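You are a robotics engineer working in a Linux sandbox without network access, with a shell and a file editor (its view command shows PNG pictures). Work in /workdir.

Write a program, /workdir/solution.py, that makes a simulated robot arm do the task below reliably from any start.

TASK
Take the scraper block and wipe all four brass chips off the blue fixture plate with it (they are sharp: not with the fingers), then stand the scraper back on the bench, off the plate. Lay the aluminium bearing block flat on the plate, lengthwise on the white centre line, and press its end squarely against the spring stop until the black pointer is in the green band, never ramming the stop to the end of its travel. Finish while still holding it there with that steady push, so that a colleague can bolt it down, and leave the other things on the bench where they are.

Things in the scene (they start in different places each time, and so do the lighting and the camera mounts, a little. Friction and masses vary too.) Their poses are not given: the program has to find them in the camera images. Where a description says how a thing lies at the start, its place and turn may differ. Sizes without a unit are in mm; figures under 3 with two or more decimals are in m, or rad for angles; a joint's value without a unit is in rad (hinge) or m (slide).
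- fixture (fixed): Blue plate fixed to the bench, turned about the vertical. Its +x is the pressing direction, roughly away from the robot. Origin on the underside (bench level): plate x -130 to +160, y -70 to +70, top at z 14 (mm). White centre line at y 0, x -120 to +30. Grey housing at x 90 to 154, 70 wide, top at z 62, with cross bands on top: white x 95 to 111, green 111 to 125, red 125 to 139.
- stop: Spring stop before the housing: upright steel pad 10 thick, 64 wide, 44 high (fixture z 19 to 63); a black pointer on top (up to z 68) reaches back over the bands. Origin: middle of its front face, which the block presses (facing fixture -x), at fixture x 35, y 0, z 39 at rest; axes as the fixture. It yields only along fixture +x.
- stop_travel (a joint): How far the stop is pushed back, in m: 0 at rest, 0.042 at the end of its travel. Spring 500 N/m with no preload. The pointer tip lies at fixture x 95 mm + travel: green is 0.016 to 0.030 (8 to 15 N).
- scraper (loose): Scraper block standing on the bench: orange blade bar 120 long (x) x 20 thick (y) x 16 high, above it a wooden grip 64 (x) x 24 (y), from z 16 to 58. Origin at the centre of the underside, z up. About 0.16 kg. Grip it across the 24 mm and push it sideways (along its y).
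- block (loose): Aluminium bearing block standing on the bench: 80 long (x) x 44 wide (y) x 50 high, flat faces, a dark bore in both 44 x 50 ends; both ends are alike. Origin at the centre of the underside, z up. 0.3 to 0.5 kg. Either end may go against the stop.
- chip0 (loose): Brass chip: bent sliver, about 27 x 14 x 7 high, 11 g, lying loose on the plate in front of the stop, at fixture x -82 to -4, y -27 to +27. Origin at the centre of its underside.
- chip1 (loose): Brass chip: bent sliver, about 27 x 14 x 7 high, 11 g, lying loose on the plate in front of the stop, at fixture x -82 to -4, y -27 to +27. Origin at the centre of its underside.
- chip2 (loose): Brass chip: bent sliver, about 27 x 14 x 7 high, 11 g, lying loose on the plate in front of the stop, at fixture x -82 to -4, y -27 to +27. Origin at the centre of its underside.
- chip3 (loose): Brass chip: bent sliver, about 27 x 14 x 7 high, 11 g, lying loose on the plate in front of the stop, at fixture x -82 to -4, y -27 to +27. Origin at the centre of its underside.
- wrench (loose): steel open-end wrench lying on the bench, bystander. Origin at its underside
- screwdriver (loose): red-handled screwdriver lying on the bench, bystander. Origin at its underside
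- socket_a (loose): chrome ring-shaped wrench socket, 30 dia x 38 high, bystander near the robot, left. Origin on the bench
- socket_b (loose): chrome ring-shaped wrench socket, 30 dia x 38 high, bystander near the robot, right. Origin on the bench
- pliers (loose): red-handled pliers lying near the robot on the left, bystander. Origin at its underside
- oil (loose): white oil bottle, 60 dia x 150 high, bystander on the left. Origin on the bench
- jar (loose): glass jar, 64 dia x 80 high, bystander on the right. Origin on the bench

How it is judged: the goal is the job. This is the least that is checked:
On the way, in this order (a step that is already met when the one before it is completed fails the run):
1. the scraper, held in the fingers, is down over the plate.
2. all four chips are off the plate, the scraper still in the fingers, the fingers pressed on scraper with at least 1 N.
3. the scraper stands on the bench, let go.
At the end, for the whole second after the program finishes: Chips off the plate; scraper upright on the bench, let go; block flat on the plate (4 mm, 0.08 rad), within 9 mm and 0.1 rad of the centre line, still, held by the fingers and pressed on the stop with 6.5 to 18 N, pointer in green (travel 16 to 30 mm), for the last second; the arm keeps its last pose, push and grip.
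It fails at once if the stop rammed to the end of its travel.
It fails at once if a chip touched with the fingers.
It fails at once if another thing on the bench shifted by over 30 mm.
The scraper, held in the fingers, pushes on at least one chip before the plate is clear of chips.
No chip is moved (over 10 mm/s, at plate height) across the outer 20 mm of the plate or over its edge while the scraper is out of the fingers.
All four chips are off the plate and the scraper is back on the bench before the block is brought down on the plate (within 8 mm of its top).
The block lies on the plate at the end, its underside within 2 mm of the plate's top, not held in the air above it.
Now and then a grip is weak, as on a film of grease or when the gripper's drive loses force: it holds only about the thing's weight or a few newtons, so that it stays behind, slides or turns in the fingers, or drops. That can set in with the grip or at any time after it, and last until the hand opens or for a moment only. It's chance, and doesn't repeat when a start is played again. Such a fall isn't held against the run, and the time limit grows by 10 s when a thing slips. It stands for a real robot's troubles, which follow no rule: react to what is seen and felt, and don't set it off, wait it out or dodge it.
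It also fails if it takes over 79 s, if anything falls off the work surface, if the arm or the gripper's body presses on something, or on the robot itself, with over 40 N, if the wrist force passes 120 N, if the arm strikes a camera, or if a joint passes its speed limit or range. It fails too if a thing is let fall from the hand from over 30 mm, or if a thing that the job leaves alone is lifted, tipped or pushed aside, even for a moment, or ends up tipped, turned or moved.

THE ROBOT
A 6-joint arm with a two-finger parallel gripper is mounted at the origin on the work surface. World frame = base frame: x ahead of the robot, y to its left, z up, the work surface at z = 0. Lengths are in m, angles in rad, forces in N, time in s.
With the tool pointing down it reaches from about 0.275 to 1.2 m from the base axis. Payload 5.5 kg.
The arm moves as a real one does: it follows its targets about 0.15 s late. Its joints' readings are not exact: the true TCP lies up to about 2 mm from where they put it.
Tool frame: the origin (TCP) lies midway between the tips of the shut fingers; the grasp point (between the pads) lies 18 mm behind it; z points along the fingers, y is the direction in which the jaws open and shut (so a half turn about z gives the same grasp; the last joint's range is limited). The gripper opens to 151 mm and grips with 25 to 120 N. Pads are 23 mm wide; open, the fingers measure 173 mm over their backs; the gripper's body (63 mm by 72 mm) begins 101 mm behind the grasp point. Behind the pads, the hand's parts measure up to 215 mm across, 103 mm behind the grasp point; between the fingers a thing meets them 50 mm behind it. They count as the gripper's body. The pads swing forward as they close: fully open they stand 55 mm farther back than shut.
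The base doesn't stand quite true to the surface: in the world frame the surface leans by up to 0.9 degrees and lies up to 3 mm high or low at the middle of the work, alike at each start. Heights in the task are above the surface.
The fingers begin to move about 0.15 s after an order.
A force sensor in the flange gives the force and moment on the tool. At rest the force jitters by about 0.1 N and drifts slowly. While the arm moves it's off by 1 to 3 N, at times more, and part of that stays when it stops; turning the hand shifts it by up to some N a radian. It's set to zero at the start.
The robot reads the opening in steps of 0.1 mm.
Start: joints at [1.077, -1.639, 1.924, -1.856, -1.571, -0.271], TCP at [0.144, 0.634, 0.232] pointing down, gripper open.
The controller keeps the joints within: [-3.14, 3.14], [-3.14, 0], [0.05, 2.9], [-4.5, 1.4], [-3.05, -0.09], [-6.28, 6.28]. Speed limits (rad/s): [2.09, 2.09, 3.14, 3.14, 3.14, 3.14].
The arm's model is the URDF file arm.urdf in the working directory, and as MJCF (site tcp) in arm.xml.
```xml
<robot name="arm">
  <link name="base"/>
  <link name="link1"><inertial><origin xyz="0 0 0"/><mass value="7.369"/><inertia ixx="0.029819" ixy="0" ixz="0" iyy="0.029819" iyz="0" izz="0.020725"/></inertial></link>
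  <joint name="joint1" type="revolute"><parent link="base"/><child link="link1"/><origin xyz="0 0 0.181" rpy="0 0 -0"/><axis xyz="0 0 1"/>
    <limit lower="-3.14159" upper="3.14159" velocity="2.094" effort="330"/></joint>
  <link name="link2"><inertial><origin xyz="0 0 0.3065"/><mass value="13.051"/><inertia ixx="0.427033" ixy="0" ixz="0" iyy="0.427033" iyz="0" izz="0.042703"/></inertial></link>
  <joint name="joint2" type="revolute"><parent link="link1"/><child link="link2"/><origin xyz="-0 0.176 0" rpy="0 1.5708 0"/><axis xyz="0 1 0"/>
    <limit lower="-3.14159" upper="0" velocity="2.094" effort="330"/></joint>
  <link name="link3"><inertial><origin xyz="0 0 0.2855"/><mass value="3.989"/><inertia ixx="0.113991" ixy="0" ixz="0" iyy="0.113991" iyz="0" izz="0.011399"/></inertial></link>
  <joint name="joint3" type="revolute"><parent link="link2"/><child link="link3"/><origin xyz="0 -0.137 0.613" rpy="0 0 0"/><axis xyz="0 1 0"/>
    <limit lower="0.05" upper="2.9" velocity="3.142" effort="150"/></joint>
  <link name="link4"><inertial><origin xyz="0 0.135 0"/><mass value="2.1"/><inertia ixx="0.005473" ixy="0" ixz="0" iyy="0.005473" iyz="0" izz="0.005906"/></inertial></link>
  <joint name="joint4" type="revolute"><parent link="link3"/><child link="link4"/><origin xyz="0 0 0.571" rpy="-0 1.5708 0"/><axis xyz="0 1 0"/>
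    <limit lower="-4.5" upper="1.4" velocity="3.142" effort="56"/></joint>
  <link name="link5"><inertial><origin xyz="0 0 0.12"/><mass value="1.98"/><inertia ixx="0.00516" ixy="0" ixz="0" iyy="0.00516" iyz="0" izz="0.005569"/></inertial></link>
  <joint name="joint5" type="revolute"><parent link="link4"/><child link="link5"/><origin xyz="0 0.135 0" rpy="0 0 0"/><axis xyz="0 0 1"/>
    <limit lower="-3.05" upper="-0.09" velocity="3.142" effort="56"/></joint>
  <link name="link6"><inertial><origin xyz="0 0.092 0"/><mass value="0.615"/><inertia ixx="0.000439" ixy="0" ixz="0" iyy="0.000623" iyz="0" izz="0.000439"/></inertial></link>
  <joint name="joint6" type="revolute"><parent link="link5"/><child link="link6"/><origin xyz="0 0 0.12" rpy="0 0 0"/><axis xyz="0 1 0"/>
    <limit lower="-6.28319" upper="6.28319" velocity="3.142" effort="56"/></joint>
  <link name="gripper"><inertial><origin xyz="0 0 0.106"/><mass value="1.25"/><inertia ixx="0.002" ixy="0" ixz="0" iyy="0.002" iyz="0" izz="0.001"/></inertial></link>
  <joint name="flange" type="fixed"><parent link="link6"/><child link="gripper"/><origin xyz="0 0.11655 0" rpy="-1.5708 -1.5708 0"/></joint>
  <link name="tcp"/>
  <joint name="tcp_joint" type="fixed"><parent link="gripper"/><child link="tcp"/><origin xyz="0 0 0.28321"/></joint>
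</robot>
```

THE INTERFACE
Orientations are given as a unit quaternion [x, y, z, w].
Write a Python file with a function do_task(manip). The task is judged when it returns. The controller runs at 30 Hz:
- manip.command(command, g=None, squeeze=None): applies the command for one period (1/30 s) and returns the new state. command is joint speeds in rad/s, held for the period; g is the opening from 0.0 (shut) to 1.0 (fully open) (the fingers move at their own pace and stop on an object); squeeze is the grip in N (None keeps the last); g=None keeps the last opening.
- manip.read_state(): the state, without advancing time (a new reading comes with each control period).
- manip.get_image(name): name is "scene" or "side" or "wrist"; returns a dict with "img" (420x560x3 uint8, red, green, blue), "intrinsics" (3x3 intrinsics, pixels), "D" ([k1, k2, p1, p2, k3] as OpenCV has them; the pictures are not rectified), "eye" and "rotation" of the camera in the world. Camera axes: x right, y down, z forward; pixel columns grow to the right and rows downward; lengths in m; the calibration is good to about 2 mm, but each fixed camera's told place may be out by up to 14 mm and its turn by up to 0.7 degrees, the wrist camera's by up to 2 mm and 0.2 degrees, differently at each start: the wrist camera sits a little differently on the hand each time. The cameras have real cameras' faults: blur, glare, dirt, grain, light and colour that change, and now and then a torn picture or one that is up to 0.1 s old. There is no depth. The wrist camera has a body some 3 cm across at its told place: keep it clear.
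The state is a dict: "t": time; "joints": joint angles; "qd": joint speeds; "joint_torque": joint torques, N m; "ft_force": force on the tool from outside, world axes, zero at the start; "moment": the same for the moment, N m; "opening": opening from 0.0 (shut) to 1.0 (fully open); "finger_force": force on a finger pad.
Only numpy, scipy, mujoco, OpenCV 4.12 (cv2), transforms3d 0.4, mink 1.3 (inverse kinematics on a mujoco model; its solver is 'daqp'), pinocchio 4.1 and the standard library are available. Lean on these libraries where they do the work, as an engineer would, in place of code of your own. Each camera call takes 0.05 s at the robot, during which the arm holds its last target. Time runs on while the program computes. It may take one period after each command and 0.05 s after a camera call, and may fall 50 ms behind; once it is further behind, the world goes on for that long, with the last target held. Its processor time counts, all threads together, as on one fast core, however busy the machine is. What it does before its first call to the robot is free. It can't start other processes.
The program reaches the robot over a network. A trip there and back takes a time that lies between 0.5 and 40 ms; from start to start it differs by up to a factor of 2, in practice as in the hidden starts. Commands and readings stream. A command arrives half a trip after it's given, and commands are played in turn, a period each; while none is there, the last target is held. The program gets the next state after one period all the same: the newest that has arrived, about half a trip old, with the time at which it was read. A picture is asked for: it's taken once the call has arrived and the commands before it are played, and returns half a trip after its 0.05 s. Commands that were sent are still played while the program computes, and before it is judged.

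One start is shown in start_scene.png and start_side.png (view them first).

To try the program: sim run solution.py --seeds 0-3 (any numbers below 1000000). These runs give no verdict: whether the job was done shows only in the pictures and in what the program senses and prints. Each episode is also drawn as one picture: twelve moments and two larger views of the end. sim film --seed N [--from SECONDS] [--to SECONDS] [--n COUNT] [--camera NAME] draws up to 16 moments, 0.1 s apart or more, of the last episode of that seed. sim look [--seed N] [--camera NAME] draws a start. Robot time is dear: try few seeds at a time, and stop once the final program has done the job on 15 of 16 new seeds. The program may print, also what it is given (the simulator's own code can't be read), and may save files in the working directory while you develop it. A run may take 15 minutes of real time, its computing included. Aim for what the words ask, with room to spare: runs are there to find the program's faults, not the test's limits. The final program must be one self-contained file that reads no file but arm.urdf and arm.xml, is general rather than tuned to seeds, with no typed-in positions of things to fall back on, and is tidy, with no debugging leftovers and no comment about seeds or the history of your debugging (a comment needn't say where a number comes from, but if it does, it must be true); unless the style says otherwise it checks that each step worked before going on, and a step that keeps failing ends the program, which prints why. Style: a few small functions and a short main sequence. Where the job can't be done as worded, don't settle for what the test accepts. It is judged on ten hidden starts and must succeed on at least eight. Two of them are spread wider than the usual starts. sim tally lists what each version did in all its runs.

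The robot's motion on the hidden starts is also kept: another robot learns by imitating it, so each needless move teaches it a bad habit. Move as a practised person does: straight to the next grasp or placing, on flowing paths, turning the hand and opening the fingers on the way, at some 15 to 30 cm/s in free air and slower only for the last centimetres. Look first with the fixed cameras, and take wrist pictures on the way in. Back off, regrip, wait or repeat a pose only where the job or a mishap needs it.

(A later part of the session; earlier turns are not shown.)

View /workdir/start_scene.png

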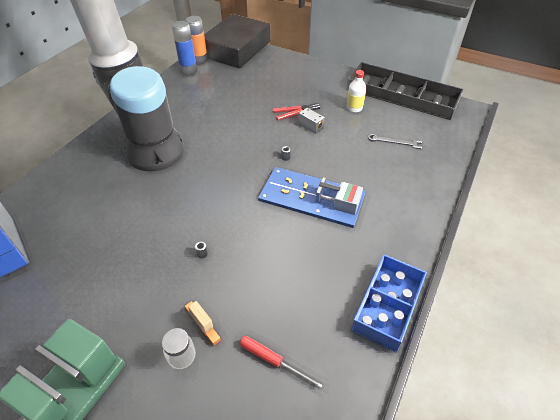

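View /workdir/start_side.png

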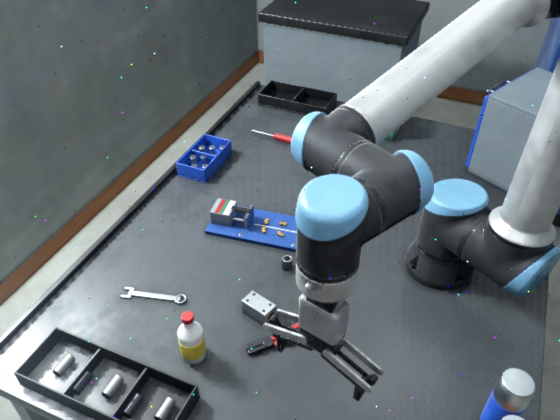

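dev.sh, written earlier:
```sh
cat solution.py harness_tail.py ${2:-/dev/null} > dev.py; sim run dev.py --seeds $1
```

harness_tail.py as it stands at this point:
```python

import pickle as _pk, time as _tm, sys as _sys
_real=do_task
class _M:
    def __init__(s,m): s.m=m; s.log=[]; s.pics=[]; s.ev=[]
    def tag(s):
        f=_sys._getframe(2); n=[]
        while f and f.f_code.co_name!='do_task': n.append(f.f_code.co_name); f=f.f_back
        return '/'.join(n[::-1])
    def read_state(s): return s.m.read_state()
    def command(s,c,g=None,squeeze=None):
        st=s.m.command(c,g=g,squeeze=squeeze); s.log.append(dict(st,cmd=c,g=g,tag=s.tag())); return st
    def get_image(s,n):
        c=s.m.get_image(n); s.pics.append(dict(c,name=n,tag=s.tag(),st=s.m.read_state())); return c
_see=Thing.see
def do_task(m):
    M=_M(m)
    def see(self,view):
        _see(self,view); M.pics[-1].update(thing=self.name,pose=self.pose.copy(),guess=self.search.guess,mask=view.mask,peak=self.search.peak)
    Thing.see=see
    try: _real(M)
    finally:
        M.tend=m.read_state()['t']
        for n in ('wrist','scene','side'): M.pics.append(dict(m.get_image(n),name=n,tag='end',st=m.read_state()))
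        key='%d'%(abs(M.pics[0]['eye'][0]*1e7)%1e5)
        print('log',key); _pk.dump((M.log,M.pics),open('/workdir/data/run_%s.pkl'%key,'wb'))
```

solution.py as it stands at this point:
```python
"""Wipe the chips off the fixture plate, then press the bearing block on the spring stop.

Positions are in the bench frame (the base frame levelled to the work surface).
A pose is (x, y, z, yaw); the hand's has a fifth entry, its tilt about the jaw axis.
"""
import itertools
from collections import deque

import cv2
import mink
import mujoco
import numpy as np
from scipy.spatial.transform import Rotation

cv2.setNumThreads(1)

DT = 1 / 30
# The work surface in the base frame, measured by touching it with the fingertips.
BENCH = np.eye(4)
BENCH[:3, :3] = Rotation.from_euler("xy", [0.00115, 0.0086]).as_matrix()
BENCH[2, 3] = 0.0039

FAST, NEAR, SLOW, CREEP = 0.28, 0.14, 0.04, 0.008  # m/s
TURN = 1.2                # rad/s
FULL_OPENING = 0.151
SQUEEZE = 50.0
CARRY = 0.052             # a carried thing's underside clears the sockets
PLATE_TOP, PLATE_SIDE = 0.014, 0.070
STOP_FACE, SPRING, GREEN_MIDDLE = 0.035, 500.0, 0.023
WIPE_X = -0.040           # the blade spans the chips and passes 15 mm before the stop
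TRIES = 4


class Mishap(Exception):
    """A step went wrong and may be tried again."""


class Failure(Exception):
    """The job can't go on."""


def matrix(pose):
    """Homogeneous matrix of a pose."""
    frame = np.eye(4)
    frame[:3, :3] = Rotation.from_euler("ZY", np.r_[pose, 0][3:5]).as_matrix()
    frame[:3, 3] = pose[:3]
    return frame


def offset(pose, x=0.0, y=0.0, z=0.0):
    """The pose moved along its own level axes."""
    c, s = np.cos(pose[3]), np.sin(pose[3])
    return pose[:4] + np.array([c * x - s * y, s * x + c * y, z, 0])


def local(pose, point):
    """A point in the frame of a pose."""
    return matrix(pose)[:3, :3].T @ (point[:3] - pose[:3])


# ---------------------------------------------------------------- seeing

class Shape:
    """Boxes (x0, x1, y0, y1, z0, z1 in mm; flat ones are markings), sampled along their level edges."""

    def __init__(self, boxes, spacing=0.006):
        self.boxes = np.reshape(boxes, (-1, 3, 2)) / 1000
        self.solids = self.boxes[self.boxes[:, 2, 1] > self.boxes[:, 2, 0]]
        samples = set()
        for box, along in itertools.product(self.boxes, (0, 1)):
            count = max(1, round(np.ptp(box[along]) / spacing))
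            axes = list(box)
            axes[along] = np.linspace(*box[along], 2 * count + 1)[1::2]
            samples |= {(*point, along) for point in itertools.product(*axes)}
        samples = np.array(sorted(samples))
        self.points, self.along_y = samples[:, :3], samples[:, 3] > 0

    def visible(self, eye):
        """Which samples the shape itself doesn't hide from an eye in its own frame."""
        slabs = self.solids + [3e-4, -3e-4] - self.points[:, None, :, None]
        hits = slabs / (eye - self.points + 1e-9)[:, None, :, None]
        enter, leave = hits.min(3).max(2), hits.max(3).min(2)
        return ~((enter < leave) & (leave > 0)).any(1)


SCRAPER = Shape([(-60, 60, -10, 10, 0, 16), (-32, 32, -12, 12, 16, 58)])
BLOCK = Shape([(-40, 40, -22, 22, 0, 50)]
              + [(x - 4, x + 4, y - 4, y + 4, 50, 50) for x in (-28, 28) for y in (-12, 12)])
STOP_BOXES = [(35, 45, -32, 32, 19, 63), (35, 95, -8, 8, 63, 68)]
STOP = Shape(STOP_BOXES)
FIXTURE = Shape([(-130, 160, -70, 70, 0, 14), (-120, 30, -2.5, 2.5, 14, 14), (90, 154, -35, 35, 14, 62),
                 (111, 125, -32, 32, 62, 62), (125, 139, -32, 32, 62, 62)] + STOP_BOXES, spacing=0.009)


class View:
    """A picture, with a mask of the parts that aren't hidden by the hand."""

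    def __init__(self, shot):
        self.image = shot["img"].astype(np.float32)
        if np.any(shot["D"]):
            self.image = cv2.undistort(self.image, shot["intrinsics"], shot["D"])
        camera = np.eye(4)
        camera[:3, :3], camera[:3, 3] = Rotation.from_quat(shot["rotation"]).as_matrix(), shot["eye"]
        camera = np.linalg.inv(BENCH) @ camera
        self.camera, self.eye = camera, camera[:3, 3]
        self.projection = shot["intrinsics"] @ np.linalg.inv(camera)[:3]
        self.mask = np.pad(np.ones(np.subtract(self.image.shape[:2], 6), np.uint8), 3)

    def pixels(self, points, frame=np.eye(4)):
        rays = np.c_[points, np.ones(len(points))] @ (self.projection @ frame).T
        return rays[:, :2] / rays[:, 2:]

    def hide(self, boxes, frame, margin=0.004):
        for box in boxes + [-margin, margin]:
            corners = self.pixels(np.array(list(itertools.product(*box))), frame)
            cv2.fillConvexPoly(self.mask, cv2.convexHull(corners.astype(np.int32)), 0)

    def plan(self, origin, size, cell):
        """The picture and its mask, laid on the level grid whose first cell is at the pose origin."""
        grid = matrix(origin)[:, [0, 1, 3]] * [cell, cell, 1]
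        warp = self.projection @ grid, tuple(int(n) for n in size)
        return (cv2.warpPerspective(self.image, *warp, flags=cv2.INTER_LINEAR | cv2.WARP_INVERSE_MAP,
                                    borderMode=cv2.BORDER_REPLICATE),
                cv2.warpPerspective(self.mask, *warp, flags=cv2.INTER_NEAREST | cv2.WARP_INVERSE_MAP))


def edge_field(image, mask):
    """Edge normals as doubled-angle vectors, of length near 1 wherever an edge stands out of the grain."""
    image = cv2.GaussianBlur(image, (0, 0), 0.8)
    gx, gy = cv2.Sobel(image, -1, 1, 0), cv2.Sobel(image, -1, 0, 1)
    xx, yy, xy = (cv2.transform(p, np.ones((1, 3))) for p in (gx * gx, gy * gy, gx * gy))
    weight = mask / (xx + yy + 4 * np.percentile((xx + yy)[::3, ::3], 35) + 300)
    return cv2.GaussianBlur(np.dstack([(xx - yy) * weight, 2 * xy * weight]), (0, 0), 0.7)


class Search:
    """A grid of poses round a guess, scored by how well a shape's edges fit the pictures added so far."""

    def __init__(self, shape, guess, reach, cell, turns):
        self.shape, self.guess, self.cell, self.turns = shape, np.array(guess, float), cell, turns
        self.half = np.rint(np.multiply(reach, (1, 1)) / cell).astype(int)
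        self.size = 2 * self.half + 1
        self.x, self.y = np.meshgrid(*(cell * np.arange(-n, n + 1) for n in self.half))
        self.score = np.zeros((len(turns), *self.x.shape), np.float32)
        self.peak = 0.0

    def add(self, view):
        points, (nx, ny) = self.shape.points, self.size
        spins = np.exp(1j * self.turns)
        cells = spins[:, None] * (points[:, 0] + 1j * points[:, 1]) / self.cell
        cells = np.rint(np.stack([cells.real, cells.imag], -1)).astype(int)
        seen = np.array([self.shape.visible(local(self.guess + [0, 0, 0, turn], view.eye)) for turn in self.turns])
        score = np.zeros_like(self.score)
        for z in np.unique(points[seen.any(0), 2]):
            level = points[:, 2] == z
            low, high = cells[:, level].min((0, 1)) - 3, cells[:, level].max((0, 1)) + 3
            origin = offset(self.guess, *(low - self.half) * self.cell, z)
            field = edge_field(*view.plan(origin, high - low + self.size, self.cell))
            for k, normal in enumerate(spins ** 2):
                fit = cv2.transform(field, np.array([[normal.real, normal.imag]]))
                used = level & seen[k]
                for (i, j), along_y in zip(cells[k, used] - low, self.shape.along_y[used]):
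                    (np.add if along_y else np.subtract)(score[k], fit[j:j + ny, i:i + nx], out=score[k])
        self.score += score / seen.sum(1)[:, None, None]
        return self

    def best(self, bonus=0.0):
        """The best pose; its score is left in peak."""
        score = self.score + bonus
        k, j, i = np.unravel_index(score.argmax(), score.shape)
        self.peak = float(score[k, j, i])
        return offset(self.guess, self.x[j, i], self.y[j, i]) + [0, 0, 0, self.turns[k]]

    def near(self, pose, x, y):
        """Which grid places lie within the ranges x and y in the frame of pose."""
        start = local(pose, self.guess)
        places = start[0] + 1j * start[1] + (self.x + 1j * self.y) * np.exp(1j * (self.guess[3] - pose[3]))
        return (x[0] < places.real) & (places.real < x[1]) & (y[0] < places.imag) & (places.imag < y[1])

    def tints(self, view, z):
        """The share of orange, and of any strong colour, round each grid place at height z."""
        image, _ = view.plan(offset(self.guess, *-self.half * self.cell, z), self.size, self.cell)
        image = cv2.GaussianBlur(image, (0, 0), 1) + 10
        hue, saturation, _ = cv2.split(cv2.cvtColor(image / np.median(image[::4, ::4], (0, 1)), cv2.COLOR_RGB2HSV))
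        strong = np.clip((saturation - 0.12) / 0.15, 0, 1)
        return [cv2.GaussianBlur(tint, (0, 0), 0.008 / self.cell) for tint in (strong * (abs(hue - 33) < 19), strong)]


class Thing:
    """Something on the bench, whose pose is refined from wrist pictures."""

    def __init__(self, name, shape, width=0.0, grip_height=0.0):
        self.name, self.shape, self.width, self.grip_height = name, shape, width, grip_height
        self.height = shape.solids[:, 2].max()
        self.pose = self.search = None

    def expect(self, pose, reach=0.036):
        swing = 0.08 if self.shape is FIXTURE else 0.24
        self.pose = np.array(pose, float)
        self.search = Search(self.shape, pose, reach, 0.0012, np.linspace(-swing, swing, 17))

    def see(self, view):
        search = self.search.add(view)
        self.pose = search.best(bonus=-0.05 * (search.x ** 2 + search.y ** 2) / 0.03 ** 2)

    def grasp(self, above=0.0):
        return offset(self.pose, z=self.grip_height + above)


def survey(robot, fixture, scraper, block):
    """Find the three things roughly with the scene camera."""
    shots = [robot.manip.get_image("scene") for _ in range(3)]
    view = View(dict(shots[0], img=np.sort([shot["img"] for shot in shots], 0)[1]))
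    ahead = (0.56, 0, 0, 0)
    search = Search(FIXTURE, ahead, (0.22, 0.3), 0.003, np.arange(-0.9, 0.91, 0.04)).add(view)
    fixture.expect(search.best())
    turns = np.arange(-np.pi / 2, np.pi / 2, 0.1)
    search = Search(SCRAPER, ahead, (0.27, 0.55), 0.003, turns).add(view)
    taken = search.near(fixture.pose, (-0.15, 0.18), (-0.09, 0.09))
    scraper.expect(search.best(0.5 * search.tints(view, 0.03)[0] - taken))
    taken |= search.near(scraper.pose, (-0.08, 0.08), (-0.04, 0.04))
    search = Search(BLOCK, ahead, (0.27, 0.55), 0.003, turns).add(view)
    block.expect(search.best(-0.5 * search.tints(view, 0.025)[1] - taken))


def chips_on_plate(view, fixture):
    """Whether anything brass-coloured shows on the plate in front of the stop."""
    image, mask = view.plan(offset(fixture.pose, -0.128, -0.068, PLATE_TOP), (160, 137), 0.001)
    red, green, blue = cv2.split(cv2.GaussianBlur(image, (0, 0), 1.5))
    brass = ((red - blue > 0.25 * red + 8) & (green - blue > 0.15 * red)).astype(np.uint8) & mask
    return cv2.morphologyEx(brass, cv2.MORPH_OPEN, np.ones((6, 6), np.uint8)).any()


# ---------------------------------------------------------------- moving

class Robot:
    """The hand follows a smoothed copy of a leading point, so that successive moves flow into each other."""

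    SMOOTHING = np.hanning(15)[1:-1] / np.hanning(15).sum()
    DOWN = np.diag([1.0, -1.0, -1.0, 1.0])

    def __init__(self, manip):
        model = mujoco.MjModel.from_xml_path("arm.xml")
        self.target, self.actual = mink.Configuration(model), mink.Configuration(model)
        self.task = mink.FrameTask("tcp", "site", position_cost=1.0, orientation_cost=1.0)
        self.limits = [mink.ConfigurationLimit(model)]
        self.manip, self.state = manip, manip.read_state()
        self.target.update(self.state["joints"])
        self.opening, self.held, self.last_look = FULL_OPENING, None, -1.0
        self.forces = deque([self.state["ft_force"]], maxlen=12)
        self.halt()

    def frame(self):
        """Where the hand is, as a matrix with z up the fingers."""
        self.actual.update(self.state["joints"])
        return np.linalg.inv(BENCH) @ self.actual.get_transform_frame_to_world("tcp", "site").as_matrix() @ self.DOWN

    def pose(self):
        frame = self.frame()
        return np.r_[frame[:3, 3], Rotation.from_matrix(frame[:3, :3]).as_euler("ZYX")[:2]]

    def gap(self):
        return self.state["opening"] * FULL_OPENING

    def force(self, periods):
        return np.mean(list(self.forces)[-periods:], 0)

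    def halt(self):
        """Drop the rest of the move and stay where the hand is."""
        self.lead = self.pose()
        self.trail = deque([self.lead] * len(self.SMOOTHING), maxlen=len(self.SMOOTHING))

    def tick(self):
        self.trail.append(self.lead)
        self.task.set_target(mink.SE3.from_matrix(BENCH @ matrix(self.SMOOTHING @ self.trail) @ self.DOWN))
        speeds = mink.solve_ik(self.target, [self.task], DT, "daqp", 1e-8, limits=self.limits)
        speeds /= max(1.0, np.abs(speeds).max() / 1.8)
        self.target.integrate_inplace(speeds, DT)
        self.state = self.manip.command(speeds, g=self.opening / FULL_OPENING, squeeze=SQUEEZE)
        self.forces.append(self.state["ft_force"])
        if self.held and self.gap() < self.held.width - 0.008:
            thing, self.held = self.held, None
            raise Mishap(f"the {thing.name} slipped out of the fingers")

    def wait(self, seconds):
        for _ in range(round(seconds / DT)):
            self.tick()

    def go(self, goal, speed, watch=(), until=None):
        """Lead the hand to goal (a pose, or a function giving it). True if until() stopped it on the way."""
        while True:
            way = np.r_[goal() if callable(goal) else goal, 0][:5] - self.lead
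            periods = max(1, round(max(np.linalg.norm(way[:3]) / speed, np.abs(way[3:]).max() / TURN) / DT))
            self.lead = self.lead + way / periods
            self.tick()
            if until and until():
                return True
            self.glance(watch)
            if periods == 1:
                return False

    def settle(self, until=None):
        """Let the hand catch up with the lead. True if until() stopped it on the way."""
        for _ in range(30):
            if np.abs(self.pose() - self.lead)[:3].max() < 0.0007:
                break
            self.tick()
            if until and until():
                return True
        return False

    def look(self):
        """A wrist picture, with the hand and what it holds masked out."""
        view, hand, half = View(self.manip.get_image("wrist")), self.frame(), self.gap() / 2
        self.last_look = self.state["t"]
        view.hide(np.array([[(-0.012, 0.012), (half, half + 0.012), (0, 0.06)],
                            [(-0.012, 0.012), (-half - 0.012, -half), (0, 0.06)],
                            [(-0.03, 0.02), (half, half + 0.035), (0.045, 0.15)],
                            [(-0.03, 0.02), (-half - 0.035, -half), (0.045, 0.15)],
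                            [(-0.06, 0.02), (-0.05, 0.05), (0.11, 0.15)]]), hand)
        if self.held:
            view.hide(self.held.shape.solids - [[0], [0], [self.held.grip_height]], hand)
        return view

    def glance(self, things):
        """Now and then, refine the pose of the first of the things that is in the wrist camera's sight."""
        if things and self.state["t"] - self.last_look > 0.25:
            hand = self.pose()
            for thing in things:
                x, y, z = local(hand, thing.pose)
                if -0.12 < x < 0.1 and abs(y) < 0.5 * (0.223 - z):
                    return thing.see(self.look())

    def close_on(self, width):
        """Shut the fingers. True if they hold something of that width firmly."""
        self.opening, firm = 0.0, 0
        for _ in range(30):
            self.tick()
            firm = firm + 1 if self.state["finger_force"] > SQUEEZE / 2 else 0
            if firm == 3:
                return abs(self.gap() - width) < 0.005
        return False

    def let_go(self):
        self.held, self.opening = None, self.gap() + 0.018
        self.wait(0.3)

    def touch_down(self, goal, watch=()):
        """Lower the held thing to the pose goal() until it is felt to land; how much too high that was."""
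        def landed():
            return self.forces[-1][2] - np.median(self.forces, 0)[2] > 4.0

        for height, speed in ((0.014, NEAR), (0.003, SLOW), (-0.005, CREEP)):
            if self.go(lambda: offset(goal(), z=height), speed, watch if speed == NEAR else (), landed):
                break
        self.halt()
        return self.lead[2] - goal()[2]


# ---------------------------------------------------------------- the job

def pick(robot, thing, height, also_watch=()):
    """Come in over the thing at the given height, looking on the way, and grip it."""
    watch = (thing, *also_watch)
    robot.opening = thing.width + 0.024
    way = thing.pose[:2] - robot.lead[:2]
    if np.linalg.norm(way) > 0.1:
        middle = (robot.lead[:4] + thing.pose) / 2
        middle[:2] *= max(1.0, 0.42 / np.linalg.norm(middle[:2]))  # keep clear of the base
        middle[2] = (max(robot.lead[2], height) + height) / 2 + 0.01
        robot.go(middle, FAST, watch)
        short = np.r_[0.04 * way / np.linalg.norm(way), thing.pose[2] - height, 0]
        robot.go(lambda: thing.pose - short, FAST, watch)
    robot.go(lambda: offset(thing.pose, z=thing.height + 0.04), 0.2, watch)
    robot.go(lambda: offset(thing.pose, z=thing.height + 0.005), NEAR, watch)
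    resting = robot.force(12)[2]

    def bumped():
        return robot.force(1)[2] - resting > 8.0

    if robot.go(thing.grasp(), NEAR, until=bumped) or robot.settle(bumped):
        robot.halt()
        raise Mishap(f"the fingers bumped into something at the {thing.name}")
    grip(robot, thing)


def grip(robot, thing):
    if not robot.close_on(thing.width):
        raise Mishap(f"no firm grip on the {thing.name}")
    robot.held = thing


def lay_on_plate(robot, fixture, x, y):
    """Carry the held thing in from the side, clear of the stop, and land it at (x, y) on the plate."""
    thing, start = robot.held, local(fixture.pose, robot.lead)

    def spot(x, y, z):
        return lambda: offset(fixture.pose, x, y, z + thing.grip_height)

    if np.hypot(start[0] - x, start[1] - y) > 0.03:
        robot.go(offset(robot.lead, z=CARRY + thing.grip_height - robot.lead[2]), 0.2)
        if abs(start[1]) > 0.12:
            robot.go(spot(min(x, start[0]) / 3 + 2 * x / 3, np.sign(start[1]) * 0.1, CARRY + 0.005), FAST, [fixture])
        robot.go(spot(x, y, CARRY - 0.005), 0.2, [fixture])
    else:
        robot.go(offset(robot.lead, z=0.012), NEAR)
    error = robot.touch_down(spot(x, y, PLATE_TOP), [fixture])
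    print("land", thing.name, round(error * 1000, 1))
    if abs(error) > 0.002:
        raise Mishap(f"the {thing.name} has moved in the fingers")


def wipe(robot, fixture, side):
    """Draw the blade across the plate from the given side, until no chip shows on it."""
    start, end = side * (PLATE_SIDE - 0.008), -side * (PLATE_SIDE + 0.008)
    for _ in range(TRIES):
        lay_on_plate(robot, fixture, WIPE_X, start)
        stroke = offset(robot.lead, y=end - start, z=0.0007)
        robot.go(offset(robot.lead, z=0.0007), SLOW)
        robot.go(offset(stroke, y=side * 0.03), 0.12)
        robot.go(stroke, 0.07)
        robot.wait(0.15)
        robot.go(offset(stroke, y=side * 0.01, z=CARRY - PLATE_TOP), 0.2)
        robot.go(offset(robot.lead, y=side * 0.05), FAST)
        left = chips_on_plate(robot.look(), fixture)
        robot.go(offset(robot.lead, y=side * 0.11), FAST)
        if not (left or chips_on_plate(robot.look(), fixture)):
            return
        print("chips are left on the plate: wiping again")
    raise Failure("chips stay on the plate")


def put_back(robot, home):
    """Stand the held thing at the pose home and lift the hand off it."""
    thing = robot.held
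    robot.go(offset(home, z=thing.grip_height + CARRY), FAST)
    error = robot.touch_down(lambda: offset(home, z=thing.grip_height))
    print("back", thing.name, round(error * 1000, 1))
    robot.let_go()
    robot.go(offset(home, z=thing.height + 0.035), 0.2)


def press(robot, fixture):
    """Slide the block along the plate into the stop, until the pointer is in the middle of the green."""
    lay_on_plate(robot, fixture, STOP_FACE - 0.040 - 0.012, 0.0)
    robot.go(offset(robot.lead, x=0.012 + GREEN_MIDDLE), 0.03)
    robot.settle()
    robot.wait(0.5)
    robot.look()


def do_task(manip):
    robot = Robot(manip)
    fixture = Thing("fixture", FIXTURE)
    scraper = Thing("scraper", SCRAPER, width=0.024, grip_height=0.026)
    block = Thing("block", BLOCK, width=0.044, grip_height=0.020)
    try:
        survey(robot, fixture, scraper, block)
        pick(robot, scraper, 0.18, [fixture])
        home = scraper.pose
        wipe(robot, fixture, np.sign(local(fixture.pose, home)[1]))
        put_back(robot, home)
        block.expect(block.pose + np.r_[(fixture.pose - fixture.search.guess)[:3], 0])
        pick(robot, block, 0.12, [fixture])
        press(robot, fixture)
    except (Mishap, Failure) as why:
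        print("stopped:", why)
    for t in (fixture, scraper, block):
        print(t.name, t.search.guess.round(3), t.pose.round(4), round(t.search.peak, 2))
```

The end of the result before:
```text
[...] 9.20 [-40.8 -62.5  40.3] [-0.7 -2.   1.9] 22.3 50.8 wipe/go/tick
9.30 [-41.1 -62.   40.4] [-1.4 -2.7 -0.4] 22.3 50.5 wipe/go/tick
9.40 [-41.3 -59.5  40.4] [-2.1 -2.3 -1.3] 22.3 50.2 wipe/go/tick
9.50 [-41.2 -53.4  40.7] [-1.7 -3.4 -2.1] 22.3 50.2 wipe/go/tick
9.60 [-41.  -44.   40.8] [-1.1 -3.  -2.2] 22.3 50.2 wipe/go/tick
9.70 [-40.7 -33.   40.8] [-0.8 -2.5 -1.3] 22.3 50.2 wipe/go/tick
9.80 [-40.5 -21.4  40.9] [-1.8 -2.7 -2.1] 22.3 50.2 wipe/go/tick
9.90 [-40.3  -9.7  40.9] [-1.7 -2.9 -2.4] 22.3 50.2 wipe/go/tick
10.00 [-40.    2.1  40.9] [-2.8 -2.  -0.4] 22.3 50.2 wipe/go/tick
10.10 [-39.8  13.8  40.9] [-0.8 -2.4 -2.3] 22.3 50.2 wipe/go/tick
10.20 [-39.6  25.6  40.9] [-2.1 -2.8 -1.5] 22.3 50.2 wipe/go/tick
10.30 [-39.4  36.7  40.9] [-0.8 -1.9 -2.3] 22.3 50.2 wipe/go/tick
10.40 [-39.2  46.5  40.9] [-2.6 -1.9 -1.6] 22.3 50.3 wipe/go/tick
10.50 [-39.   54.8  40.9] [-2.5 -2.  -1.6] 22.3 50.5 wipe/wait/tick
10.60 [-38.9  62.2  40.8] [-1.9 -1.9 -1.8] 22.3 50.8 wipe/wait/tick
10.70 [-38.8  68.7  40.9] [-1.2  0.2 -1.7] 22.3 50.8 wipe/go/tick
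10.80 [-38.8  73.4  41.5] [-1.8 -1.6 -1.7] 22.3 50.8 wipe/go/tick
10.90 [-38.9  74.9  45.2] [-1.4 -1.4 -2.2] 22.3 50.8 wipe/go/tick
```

```bash
cd /workdir; python - <<'E'
s=open('solution.py').read()
head=s[:s.index('class Thing:')]
head=head.replace('''FAST, NEAR, SLOW, CREEP = 0.28, 0.14, 0.04, 0.008  # m/s
TURN = 1.2                # rad/s
FULL_OPENING = 0.151
SQUEEZE = 50.0
CARRY = 0.052             # a carried thing's underside clears the sockets
''','''FAST, EASY, NEAR, SLOW, CREEP = 0.28, 0.2, 0.13, 0.028, 0.008  # m/s
TURN = 1.2                # rad/s
FULL_OPENING = 0.151
SQUEEZE = 32.0            # N; low enough for a thing to give in the fingers if it lands hard
CARRY = 0.055             # a carried thing's underside clears the sockets
''').replace('TRIES = 4','TRIES = 5')
head=head.replace('''        for box in boxes + [-margin, margin]:
            corners = self.pixels(np.array(list(itertools.product(*box))), frame)
            cv2.fillConvexPoly(self.mask, cv2.convexHull(corners.astype(np.int32)), 0)
''','''        corners = [corner for box in np.add(boxes, [-margin, margin]) for corner in itertools.product(*box)]
        cv2.fillConvexPoly(self.mask, cv2.convexHull(self.pixels(corners, frame).astype(np.int32)), 0)
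''').replace("self.camera, self.eye = camera, camera[:3, 3]","self.eye = camera[:3, 3]")
head=head.replace('''BLOCK = Shape''','''TOPPLED_SCRAPER = Shape([(-60, 60, -32, -16, 2, 22), (-32, 32, -16, 26, 0, 24)])  # its grip points along +y
BLOCK = Shape''')
head=head.replace('''STOP_BOXES = [(35, 45, -32, 32, 19, 63), (35, 95, -8, 8, 63, 68)]
STOP = Shape(STOP_BOXES)
''','''STOP_BOXES = [(35, 45, -32, 32, 19, 63), (35, 95, -8, 8, 63, 68)]
STOP = Shape(STOP_BOXES, spacing=0.003)
''')
head=head.replace('''    """A picture, with a mask of the parts that aren't hidden by the hand."""

    def __init__(self, shot):
''','''    """A picture, with the hand's frame at that moment and a mask of what the hand doesn't hide."""

    def __init__(self, shot, hand=None):
        self.hand = hand
''')
body='''class Thing:
    """Something on the bench, whose pose is refined from wrist pictures."""

    def __init__(self, name, shape, width=0.0, grip_height=0.0):
        self.name, self.shape, self.width, self.grip_height = name, shape, width, grip_height
        self.height = shape.solids[:, 2].max()
        self.pose = self.search = None

    def expect(self, pose):
        swing = 0.08 if self.shape is FIXTURE else 0.24
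        self.pose = np.array(pose, float)
        self.search = Search(self.shape, pose, 0.036, 0.0012, np.linspace(-swing, swing, 17))

    def worth_a_look(self, hand):
        """Whether the thing needs more pictures and lies in the wrist camera's sight."""
        x, y, z = local(hand, self.pose)
        return self.search.peak < SURE and -0.12 < x < 0.12 and abs(y) < 0.5 * (CAMERA_HEIGHT - z)

    def see(self, view):
        search = self.search.add(view)
        self.pose = search.best(bonus=-0.05 * (search.x ** 2 + search.y ** 2) / 0.03 ** 2)


def survey(robot, fixture, scraper, block):
    """Find the three things roughly with the scene camera."""
    shots = [robot.manip.get_image("scene") for _ in range(3)]
    view = View(dict(shots[0], img=np.sort([shot["img"] for shot in shots], 0)[1]))
    ahead, turns = (0.56, 0, 0, 0), np.arange(-np.pi / 2, np.pi / 2, 0.1)

    def choose(thing, search, bonus=0.0):
        thing.expect(search.best(bonus))
        if search.peak < 0.25:
            raise Failure(f"the {thing.name} is not to be seen")

    choose(fixture, Search(FIXTURE, ahead, (0.22, 0.3), 0.003, np.arange(-0.9, 0.91, 0.04)).add(view))
    search = Search(SCRAPER, ahead, (0.27, 0.52), 0.003, turns).add(view)
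    taken = search.near(fixture.pose, (-0.14, 0.17), (-0.08, 0.08))
    choose(scraper, search, 0.5 * search.tints(view, 0.03)[0] - taken)
    taken |= search.near(scraper.pose, (-0.08, 0.08), (-0.04, 0.04))
    search = Search(BLOCK, ahead, (0.27, 0.52), 0.003, turns).add(view)
    choose(block, search, -0.5 * search.tints(view, 0.025)[1] - taken)


def sag_in_hand(view, thing):
    """How far the held thing has come to hang below its place in the fingers, by sliding or turning."""
    shape, pivot = thing.shape, thing.grip_height + 0.018
    eye = np.linalg.solve(view.hand, np.r_[view.eye, 1])[:3] + [0, 0, thing.grip_height]
    x, y, z = shape.points[shape.along_y & shape.visible(eye)].T
    shift, drop, turn = (a.reshape(-1, 1) for a in np.meshgrid(
        np.arange(-0.007, 0.0071, 0.001), np.arange(-0.004, 0.033, 0.002), np.arange(-0.5, 0.51, 0.05)))
    moved = (x + 1j * (z - pivot)) * np.exp(1j * turn) + shift + 1j * (0.018 - drop)
    points = np.c_[moved.real.ravel(), np.tile(y, len(moved)), moved.imag.ravel()]
    pixels = view.pixels(points, view.hand).astype(np.float32).reshape(*moved.shape, 2)
    level_edges = -edge_field(view.image[:, :360], 1)[..., 0]
    score = cv2.remap(level_edges, pixels, None, cv2.INTER_LINEAR).mean(1)
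    sag = (drop + shape.solids[:, 0].max() * np.abs(np.sin(turn))).ravel()
    DEBUG.append((score.max(), score[sag < 0.005].max(), shift[score.argmax()][0], drop[score.argmax()][0], turn[score.argmax()][0]))
    return sag[score.argmax()] if score.max() > score[sag < 0.005].max() + 0.12 else 0.0


def chips_on_plate(view, fixture):
    """Whether anything brass-coloured shows on the plate in front of the stop."""
    image, mask = view.plan(offset(fixture.pose, -0.128, -0.068, PLATE_TOP), (160, 137), 0.001)
    red, green, blue = cv2.split(cv2.GaussianBlur(image, (0, 0), 1.5))
    brass = ((red - blue > 0.25 * red + 8) & (green - blue > 0.15 * red)).astype(np.uint8) & mask
    return cv2.morphologyEx(brass, cv2.MORPH_OPEN, np.ones((6, 6), np.uint8), borderValue=0).any()


def stop_travel(view, fixture):
    """The stop's travel as it shows in the picture, or None if it doesn't show clearly."""
    search = Search(STOP, offset(fixture.pose, 0.02), (0.024, 0.002), 0.0007, np.zeros(1)).add(view)
    travel = local(fixture.pose, search.best())[0]
    rival = search.score[0][np.abs(search.x + 0.02 - travel) > 0.003].max()
    DEBUG.append((travel, search.peak, rival))
    return travel if search.peak > rival + 0.04 else None


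DEBUG = []
# ---------------------------------------------------------------- moving

class Robot:
    """The hand follows a smoothed copy of a leading point, so that successive moves flow into each other."""

    SMOOTHING = np.hanning(15)[1:-1] / np.hanning(15).sum()
    DOWN = np.diag([1.0, -1.0, -1.0, 1.0])

    def __init__(self, manip):
        model = mujoco.MjModel.from_xml_path("arm.xml")
        self.target, self.actual = mink.Configuration(model), mink.Configuration(model)
        self.task = mink.FrameTask("tcp", "site", position_cost=1.0, orientation_cost=1.0)
        self.limits = [mink.ConfigurationLimit(model)]
        self.manip, self.state = manip, manip.read_state()
        self.target.update(self.state["joints"])
        self.forces = deque([self.state["ft_force"]], maxlen=12)
        self.opening, self.last_look = FULL_OPENING, -1.0
        self.held, self.sag = None, 0.0
        self.havens = []  # free places where the held thing can be put down in trouble
        self.halt()

    def frame(self):
        """Where the hand is, as a matrix with z up the fingers."""
        self.actual.update(self.state["joints"])
        return np.linalg.inv(BENCH) @ self.actual.get_transform_frame_to_world("tcp", "site").as_matrix() @ self.DOWN

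    def pose(self):
        frame = self.frame()
        return np.r_[frame[:3, 3], Rotation.from_matrix(frame[:3, :3]).as_euler("ZYX")[:2]]

    def gap(self):
        return self.state["opening"] * FULL_OPENING

    def force(self, periods):
        return np.mean(list(self.forces)[-periods:], 0)

    def bumped(self, newtons=4.0):
        """Whether the upward force on the hand has just jumped."""
        return self.forces[-1][2] - np.median(self.forces, 0)[2] > newtons

    def halt(self):
        """Drop the rest of the move and stay where the hand is."""
        self.lead = self.pose()
        self.trail = deque([self.lead] * len(self.SMOOTHING), maxlen=len(self.SMOOTHING))

    def brake(self):
        """Drop the rest of the move and ease to a stop."""
        self.lead = self.SMOOTHING @ self.trail
        self.trail.extend([self.lead] * len(self.trail))

    def tick(self):
        """Command one control period."""
        self.trail.append(self.lead)
        self.task.set_target(mink.SE3.from_matrix(BENCH @ matrix(self.SMOOTHING @ self.trail) @ self.DOWN))
        speeds = mink.solve_ik(self.target, [self.task], DT, "daqp", 1e-8, limits=self.limits)
        speeds /= max(1.0, np.abs(speeds).max() / 1.8)
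        self.target.integrate_inplace(speeds, DT)
        self.state = self.manip.command(speeds, g=self.opening / FULL_OPENING, squeeze=SQUEEZE)
        self.forces.append(self.state["ft_force"])
        if self.held and self.gap() < self.held.width - 0.008:
            thing, self.held = self.held, None
            thing.pose = np.r_[self.pose()[:2], 0, self.pose()[3]]
            raise Mishap(f"the {thing.name} slipped out of the fingers")

    def wait(self, seconds):
        for _ in range(round(seconds / DT)):
            self.tick()

    def go(self, goal, speed, meanwhile=None):
        """Lead the hand to goal (a pose, or a function giving it). True if meanwhile() ended the move early."""
        while True:
            way = np.r_[goal() if callable(goal) else goal, 0][:5] - self.lead
            periods = max(1, round(max(np.linalg.norm(way[:3]) / speed, np.abs(way[3:]).max() / TURN) / DT))
            self.lead = self.lead + way / periods
            self.tick()
            if meanwhile and meanwhile():
                return True
            if periods == 1:
                return False

    def settle(self, meanwhile=None):
        """Let the hand catch up with the lead. True if meanwhile() ended that early."""
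        for _ in range(len(self.trail) + 6):
            if np.abs(self.pose() - self.lead)[:3].max() < 0.001:
                break
            self.tick()
            if meanwhile and meanwhile():
                return True
        return False

    def look(self):
        """A wrist picture, with the hand and what it holds masked out."""
        view, half = View(self.manip.get_image("wrist"), self.frame()), self.gap() / 2
        self.last_look = self.state["t"]
        pad = [(-0.012, 0.012), (half, half + 0.012), (0, 0.045)]
        knuckle = [(-0.02, 0.02), (half, half + 0.035), (0.045, 0.05)]
        root = [(-0.06, 0.02), (0.005, 0.04), (0.14, 0.15)]
        for part in ([pad], [knuckle, root]):
            view.hide(part, view.hand)
            view.hide(part, view.hand @ np.diag([1, -1, 1, 1]))
        if self.held:
            view.hide(self.held.shape.solids - [[0], [0], [self.held.grip_height]], view.hand)
        return view

    def watch(self, *things):
        """While moving: check the grip and take a wrist picture now and then, for the first thing in sight."""
        if self.held and self.state["finger_force"] < 0.4 * SQUEEZE:
            raise Mishap(f"the grip on the {self.held.name} has gone weak")
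        if self.state["t"] - self.last_look < (0.35 if self.held else 0.25):
            return None
        thing = next((thing for thing in things if thing.worth_a_look(self.pose())), None)
        if not (thing or self.held):
            return None
        view = self.look()
        if self.held:
            self.sag = sag_in_hand(view, self.held)
            if self.sag:
                raise Mishap(f"the {self.held.name} has slipped by {1000 * self.sag:.0f} mm")
        if thing:
            thing.see(view)
        return view

    def close_on(self, width):
        """Shut the fingers. True if they hold something of that width firmly."""
        self.opening, firm = 0.0, 0
        for _ in range(25):
            self.tick()
            firm = firm + 1 if self.state["finger_force"] > SQUEEZE / 2 else 0
            if firm == 3:
                return abs(self.gap() - width) < 0.004
        return False

    def let_go(self):
        self.held, self.sag, self.opening = None, 0.0, self.gap() + 0.018
        self.wait(0.2)

    def touch_down(self, goal, doubt=0.0):
        """Lower the hand to the pose goal until what it holds is felt to land; returns how much too high that is."""
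        for height, speed in ((0.016 + doubt, NEAR), (0.003, SLOW), (-0.006, CREEP)):
            if self.go(np.r_[goal[:2], goal[2] + height, goal[3:]], speed, self.bumped):
                break
        self.halt()
        return self.lead[2] - goal[2]


# ---------------------------------------------------------------- handling

def pick(robot, thing, fixture):
    """Come in over the thing, looking on the way, and grip it across its width."""
    def watch():
        robot.watch(thing, fixture)

    robot.opening = thing.width + 0.024
    way = thing.pose[:2] - robot.lead[:2]
    if np.linalg.norm(way) > 0.15:
        height = 0.18 if robot.lead[2] > 0.18 else 0.12  # from high up the way may lead over the oil bottle
        middle = (robot.lead[:4] + thing.pose) / 2
        middle[:2] *= max(1.0, 0.45 / np.linalg.norm(middle[:2]))  # keep clear of the base
        middle[2] = height + 0.02
        robot.go(middle, FAST, watch)
        short = np.r_[0.04 * way / np.linalg.norm(way), -height, 0]
        robot.go(lambda: thing.pose - short, FAST, watch)
    robot.go(lambda: offset(thing.pose, z=thing.height + 0.04), EASY, watch)
    robot.go(lambda: offset(thing.pose, z=thing.height + 0.005), NEAR, watch)
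    if thing.search.peak < 0.25:
        raise Mishap(f"the {thing.name} doesn't show where it should be")
    grip(robot, offset(thing.pose, z=thing.grip_height), thing.width, thing.name)
    robot.held, robot.havens = thing, [thing.pose]


def grip(robot, goal, width, name):
    """Bring the fingers the last bit to goal and shut them."""
    def bumped():
        return robot.bumped(7.0)

    if robot.go(goal, 0.1, bumped) or robot.settle(bumped):
        robot.halt()
        raise Mishap(f"the fingers bumped into something at the {name}")
    if not robot.close_on(width):
        raise Mishap(f"no firm grip on the {name}")


def lay_on_plate(robot, fixture, x, y):
    """Carry the held thing in from the side, clear of the stop, and land it at (x, y) on the plate."""
    thing, start = robot.held, local(fixture.pose, robot.lead)

    def spot(x, y, z):
        return lambda: offset(fixture.pose, x, y, z + thing.grip_height)

    def watch():
        robot.havens[1:] = [offset(fixture.pose, x, y, PLATE_TOP)]
        robot.watch(fixture)

    robot.last_look = robot.state["t"]
    height = CARRY if np.hypot(start[0] - x, start[1] - y) > 0.03 else PLATE_TOP + 0.016
    robot.go(offset(robot.lead, z=height + thing.grip_height - robot.lead[2]), EASY, watch)
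    if abs(start[1]) > 0.12:
        robot.go(spot(x + min(0, start[0] - x) / 3, np.sign(start[1]) * 0.1, height + 0.005), FAST, watch)
    robot.go(spot(x, y, height), EASY, watch)
    robot.go(spot(x, y, PLATE_TOP + 0.016), NEAR, watch)
    error = robot.touch_down(spot(x, y, PLATE_TOP)())
    DEBUG.append(("land", thing.name, error))
    if abs(error) > 0.002:
        robot.havens = []
        raise Mishap(f"the {thing.name} has moved in the fingers")


def recover(robot, thing, fixture):
    """After a mishap: put down what is still held, find the thing again and stand it up if it fell over."""
    robot.brake()
    if robot.held and robot.havens:
        haven = min(robot.havens, key=lambda place: np.linalg.norm(place[:2] - robot.lead[:2]))
        goal = offset(haven, z=thing.grip_height)
        try:
            if np.linalg.norm(haven[:2] - robot.lead[:2]) > 0.008:
                height = CARRY + thing.grip_height + robot.sag
                robot.go(np.r_[robot.lead[:2], max(height, robot.lead[2]), robot.lead[3]], EASY)
                robot.go(np.r_[goal[:2], height, goal[3]], EASY)
            robot.touch_down(offset(goal, z=max(0, robot.sag - 0.01)), doubt=0.01)
        except Mishap as why:
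            print(why)
            robot.brake()
    if robot.held:
        thing.pose = robot.pose()[:4]
        robot.let_go()
    if find_again(robot, thing, fixture) is TOPPLED_SCRAPER:
        stand_up(robot, thing)
        find_again(robot, thing, fixture)


def find_again(robot, thing, fixture):
    """Rise over the place where the thing was lost and look for it; returns the shape it has there."""
    robot.opening = thing.width + 0.03
    robot.wait(0.15)
    robot.go(np.r_[robot.lead[:2], max(0.1, robot.lead[2]), robot.lead[3:]], EASY)
    robot.go(offset(np.r_[thing.pose[:2], 0.17, robot.lead[3]], -0.02), EASY)
    views = [robot.look()]
    robot.settle()
    views.append(robot.look())
    shapes = [(thing.shape, np.pi / 2)] + [(TOPPLED_SCRAPER, np.pi)] * (thing.shape is SCRAPER)
    found = []
    for (shape, swing), level in itertools.product(shapes, (0.0, PLATE_TOP)):
        search = Search(shape, np.r_[thing.pose[:2], level, 0], 0.11, 0.0015, np.arange(-swing, swing, 0.06))
        on_plate = search.near(fixture.pose, (-0.13, 0.035), (-0.075, 0.075))
        allowed = on_plate if level else ~search.near(fixture.pose, (-0.13, 0.16), (-0.07, 0.07))
        if allowed.any():
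            for view in views:
                search.add(view)
            orange = 0.5 * search.tints(views[-1], level + 0.02)[0] * (thing.shape is SCRAPER)
            pose = search.best(orange - 9.0 * ~allowed)
            found.append((search.peak, pose, shape))
    DEBUG.append([f[:2] for f in found])
    score, pose, shape = max(found, key=lambda entry: entry[0])
    if score < 0.4:
        raise Failure(f"the {thing.name} is lost")
    thing.expect(pose)
    if shape is thing.shape:
        for view in views:
            thing.see(view)
    return shape


def stand_up(robot, scraper):
    """Take the toppled scraper by the ends of its grip, with the hand leaning, and roll it onto its blade."""
    place, lean = scraper.pose, np.pi / 4
    yaw = place[3] + np.pi / 2  # the hand's x points from blade to grip, or the other way after a half turn
    if np.cos(yaw - robot.lead[3]) < 0:
        yaw, lean = yaw - np.pi, -lean
    yaw = robot.lead[3] + (yaw - robot.lead[3] + np.pi) % (2 * np.pi) - np.pi

    def at(height, tilt):
        return np.r_[offset(place, z=height)[:3], yaw, tilt]

    robot.opening = 0.09
    robot.go(at(0.1, lean), EASY)
    robot.go(at(0.03, lean), NEAR)
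    grip(robot, at(0.006, lean), 0.064, scraper.name)
    robot.go(at(0.05, lean), NEAR)
    robot.go(at(0.06, -lean), NEAR)
    robot.touch_down(at(0.028, -lean), doubt=0.005)
    robot.let_go()


def persist(robot, thing, fixture, step):
    """Carry out a step that needs the thing, recovering from mishaps."""
    trouble = None
    for _ in range(TRIES):
        try:
            if trouble:
                recover(robot, thing, fixture)
            return step()
        except Mishap as why:
            print(f"{robot.state['t']:.1f} s: {why}")
            trouble = why
    raise Failure(f"after {TRIES} tries, {trouble}")


# ---------------------------------------------------------------- the job

def starting_side(fixture, home, block):
    """The side of the plate to wipe from: the scraper's own, unless the block is in the chips' way."""
    def room(pose):
        x, y, _ = local(fixture.pose, pose)
        return np.hypot(max(0, abs(x - WIPE_X) - 0.06), abs(y) - PLATE_SIDE)

    side = np.sign(local(fixture.pose, block.pose)[1])
    return side if room(block.pose) < min(0.1, room(home)) else -side


def wipe(robot, fixture, side):
    """Draw the blade across the plate from the given side, then ease it back from the edge."""
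    lay_on_plate(robot, fixture, WIPE_X, side * (PLATE_SIDE - 0.009))
    skim = robot.lead[2] + 0.0006

    def across(y):
        return offset(fixture.pose, WIPE_X, -side * y, skim)

    robot.go(offset(robot.lead, z=0.0006), SLOW)
    robot.go(across(PLATE_SIDE - 0.02), 0.12)
    robot.go(across(PLATE_SIDE + 0.008), 0.07)
    robot.wait(0.25)
    robot.go(offset(across(PLATE_SIDE - 0.016), z=0.002), NEAR)
    robot.havens = [offset(fixture.pose, WIPE_X, -side * (PLATE_SIDE - 0.016), PLATE_TOP)]


def put_back(robot, fixture, home):
    """Stand the scraper at home, looking over the plate on the way. False, still holding it, if chips are left."""
    scraper = robot.held

    def chips_left():
        view = robot.watch()
        return view and chips_on_plate(view, fixture)

    robot.havens = [robot.havens[0], home]
    robot.last_look = robot.state["t"]
    height = CARRY + scraper.grip_height
    if (robot.go(offset(robot.lead, z=height - robot.lead[2]), EASY, chips_left)
            or robot.go(offset(fixture.pose, WIPE_X, np.sign(local(fixture.pose, home)[1]) * 0.1, height), FAST, chips_left)
            or robot.go(offset(home, z=height), FAST, chips_left)):
        return False
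    robot.go(offset(home, z=scraper.grip_height + 0.016), NEAR, lambda: robot.watch() and False)
    error = robot.touch_down(offset(home, z=scraper.grip_height))
    DEBUG.append(("back", error))
    if abs(error) > 0.003:
        robot.havens = []
        raise Mishap("the scraper has moved in the fingers")
    robot.let_go()
    robot.go(offset(home, z=scraper.height + 0.035), EASY)
    return True


def clean_plate(robot, fixture, scraper, block):
    """Wipe until the plate is clear, and stand the scraper back where it was."""
    home, wipes, clean = None, 0, False

    def step():
        nonlocal home, wipes, clean
        x, y, _ = local(fixture.pose, scraper.pose)
        if clean and scraper.pose[2] == 0 and abs(y) > PLATE_SIDE + 0.04:
            return
        pick(robot, scraper, fixture)
        home = scraper.pose if home is None else home
        while True:
            if not clean:
                if wipes == TRIES:
                    raise Failure("chips stay on the plate")
                wipe(robot, fixture, starting_side(fixture, home, block))
                wipes, clean = wipes + 1, True
            clean = put_back(robot, fixture, home)
            if clean:
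                return
            print("chips are left on the plate")

    persist(robot, scraper, fixture, step)


def press(robot, fixture):
    """Slide the block along the plate into the stop, until the pointer is in the middle of the green."""
    ahead = matrix(fixture.pose)[:3, 0]
    lay_on_plate(robot, fixture, STOP_FACE - 0.040 - 0.012, 0.0)
    free = np.median(robot.forces, 0)
    robot.havens = []

    def push():
        return (free - robot.force(4)) @ ahead

    def rest_lightly():
        robot.lead = robot.lead + [0, 0, np.clip((robot.force(2)[2] - free[2] - 3.0) * 6e-6, -4e-5, 8e-5), 0, 0]
        return push() > 16.0

    def advance(distance):
        goal = offset(robot.lead, distance)
        if robot.go(lambda: np.r_[goal[:2], robot.lead[2], goal[3]], 0.03, rest_lightly):
            robot.brake()
        for _ in range(18):
            robot.tick()
            rest_lightly()

    advance(0.012 + GREEN_MIDDLE + 0.0005)
    moved = local(fixture.pose, robot.pose())[0] + 0.04 - STOP_FACE
    view = robot.look()
    stop_travel(view, fixture)
    DEBUG.append(("press", moved, push() / SPRING, robot.force(4) - free))


def do_task(manip):
    robot = Robot(manip)
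    fixture = Thing("fixture", FIXTURE)
    scraper = Thing("scraper", SCRAPER, width=0.024, grip_height=0.026)
    block = Thing("block", BLOCK, width=0.044, grip_height=0.020)

    def place_block():
        pick(robot, block, fixture)
        press(robot, fixture)

    try:
        survey(robot, fixture, scraper, block)
        clean_plate(robot, fixture, scraper, block)
        block.expect(block.pose + np.r_[(fixture.pose - fixture.search.guess)[:3], 0])
        persist(robot, block, fixture, place_block)
    except Failure as why:
        print("stopped:", why)
'''
head=head.replace('TRIES = 5','CAMERA_HEIGHT = 0.223     # of the wrist camera above the fingertips\nSURE = 3.0                # summed edge score at which a thing needs no more pictures\nTRIES = 5')
open('solution.py','w').write(head+body)
h=open('harness_tail.py').read()
h=h.replace('''        M.tend=m.read_state()['t']
        for n in ('wrist','scene','side'): M.pics.append(dict(m.get_image(n),name=n,tag='end',st=m.read_state()))
''','''        def fmt(x): return '%.3f'%x if isinstance(x,(float,np.floating)) else '('+' '.join(map(fmt,x))+')' if isinstance(x,(list,tuple,np.ndarray)) else str(x)
        print(' '.join(map(fmt,DEBUG)))
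''')
open('harness_tail.py','w').write(h)
E
sh dev.sh 0,3,4,5 || sh dev.sh 3-6
```

```text
seed 0: ran (27.03 s, 0.53 s of it while the program computed)
  peaks (forces smoothed over 0.04 s; joint_speed as a share of its limit): {'wrist_N': 14.73, 'joint_speed': 0.34}
  printed:
    (0.411 0.367 -0.007 0.000 -0.450) (0.349 0.294 -0.002 0.026 -0.100) (0.469 0.469 -0.005 0.006 -0.000) (0.372 0.369 -0.005 0.008 -0.000) (land scraper 0.000) (0.402 0.399 -0.004 0.008 0.050) (0.423 0.333 0.003 0.014 -0.100) (0.399 0.354 0.002 0.020 -0.100) (0.536 0.536 -0.001 0.004 -0.000) (0.461 0.461 0.001 -0.002 -0.050) (back 0.000) (0.501 0.501 -0.002 0.004 -0.000) (0.468 0.461 0.001 0.024 -0.450) (0.445 0.431 0.000 0.030 -0.450) (0.478 0.402 0.001 0.032 -0.200) (0.409 0.369 -0.001 0.032 -0.400) (0.444 0.374 -0.001 0.030 -0.400) (land block 0.000) (0.021 0.356 0.273) (press 0.022 0.024 (-12.066 2.473 9.006))
    log 71448
seed 3: ran (34.21 s, 0.69 s of it while the program computed)
  peaks (forces smoothed over 0.04 s; joint_speed as a share of its limit): {'wrist_N': 16.65, 'joint_speed': 0.31}
  printed:
    22.0 s: the grip on the block has gone weak
    (0.609 0.609 -0.002 0.002 -0.000) (0.522 0.522 0.000 -0.004 -0.000) (0.554 0.554 0.000 -0.004 -0.000) (0.592 0.592 0.000 -0.004 -0.000) (0.567 0.567 0.000 -0.004 -0.000) (0.525 0.525 0.001 -0.004 -0.000) (land scraper 0.000) (0.698 0.681 -0.003 0.006 -0.000) (0.703 0.703 -0.001 -0.002 -0.000) (0.688 0.688 -0.001 -0.002 -0.000) (0.726 0.726 -0.003 0.004 -0.000) (0.709 0.709 -0.001 -0.004 -0.000) (0.666 0.666 -0.001 -0.002 -0.000) (0.616 0.616 -0.001 -0.002 -0.000) (back 0.000) ((1.591 (0.537 0.322 0.000 0.289))) (0.737 0.737 0.000 0.000 -0.000) (0.737 0.737 0.000 0.002 -0.000) (0.730 0.677 -0.007 0.016 -0.200) (0.778 0.704 -0.007 0.016 -0.200) (0.773 0.773 -0.001 0.004 -0.000) (land block 0.000) (0.023 0.344 0.318) (press 0.022 0.027 (-13.629 -0.292 9.033))
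    log 55179
seed 4: ran (31.2 s, 0.68 s of it while the program computed)
  peaks (forces smoothed over 0.04 s; joint_speed as a share of its limit): {'wrist_N': 15.76, 'joint_speed': 0.32}
  printed:
    20.1 s: the block has slipped by 26 mm
    (0.498 0.498 0.000 -0.004 -0.000) (0.569 0.569 -0.002 0.004 -0.000) (land scraper 0.000) (0.664 0.664 -0.001 0.004 -0.000) (0.726 0.683 -0.002 0.006 0.050) (0.735 0.656 -0.002 0.006 0.050) (0.627 0.560 -0.001 0.006 0.050) (back 0.000) (0.811 0.811 -0.001 0.004 -0.000) (0.777 0.777 -0.001 0.004 -0.000) (0.759 0.685 -0.007 0.016 -0.200) (0.730 0.688 -0.007 0.016 -0.200) (0.786 0.742 -0.007 0.018 -0.200) (0.799 0.631 -0.007 0.018 -0.200) ((0.565 (0.565 -0.141 0.000 -0.251)) (1.477 (0.536 -0.032 0.014 -0.311))) (land block 0.000) (0.021 0.341 0.252) (press 0.022 0.026 (-12.952 1.738 8.298))
    log 22978
seed 5: ran (24.9 s, 0.47 s of it while the program computed)
  peaks (forces smoothed over 0.04 s; joint_speed as a share of its limit): {'wrist_N': 14.14, 'joint_speed': 0.3}
  printed:
    (0.754 0.754 -0.001 0.002 -0.000) (0.727 0.727 0.000 0.002 -0.000) (0.701 0.686 -0.002 0.006 0.050) (0.713 0.704 -0.002 0.006 0.050) (0.724 0.724 0.000 0.004 -0.000) (land scraper 0.000) (0.745 0.745 -0.002 0.004 -0.000) (0.637 0.637 -0.001 0.002 -0.000) (0.632 0.632 -0.002 0.004 -0.000) (0.703 0.703 -0.003 0.004 -0.000) (0.718 0.718 -0.003 0.004 -0.000) (0.725 0.725 -0.003 0.004 -0.000) (back 0.000) (0.817 0.817 -0.002 0.004 -0.000) (0.809 0.809 -0.002 0.004 -0.000) (0.734 0.724 -0.002 0.006 -0.000) (0.752 0.737 -0.002 0.006 -0.000) (0.751 0.734 -0.002 0.006 -0.000) (0.728 0.708 -0.002 0.006 -0.000) (land block 0.000) (0.022 0.298 0.216) (press 0.022 0.026 (-13.212 -0.061 9.324))
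    log 71236
seed 0 drawn, picture: /workdir/pics/film_59_0.png
seed 3 drawn, picture: /workdir/pics/film_59_3.png
seed 4 drawn, picture: /workdir/pics/film_59_4.png
seed 5 drawn, picture: /workdir/pics/film_59_5.png
4 run
```

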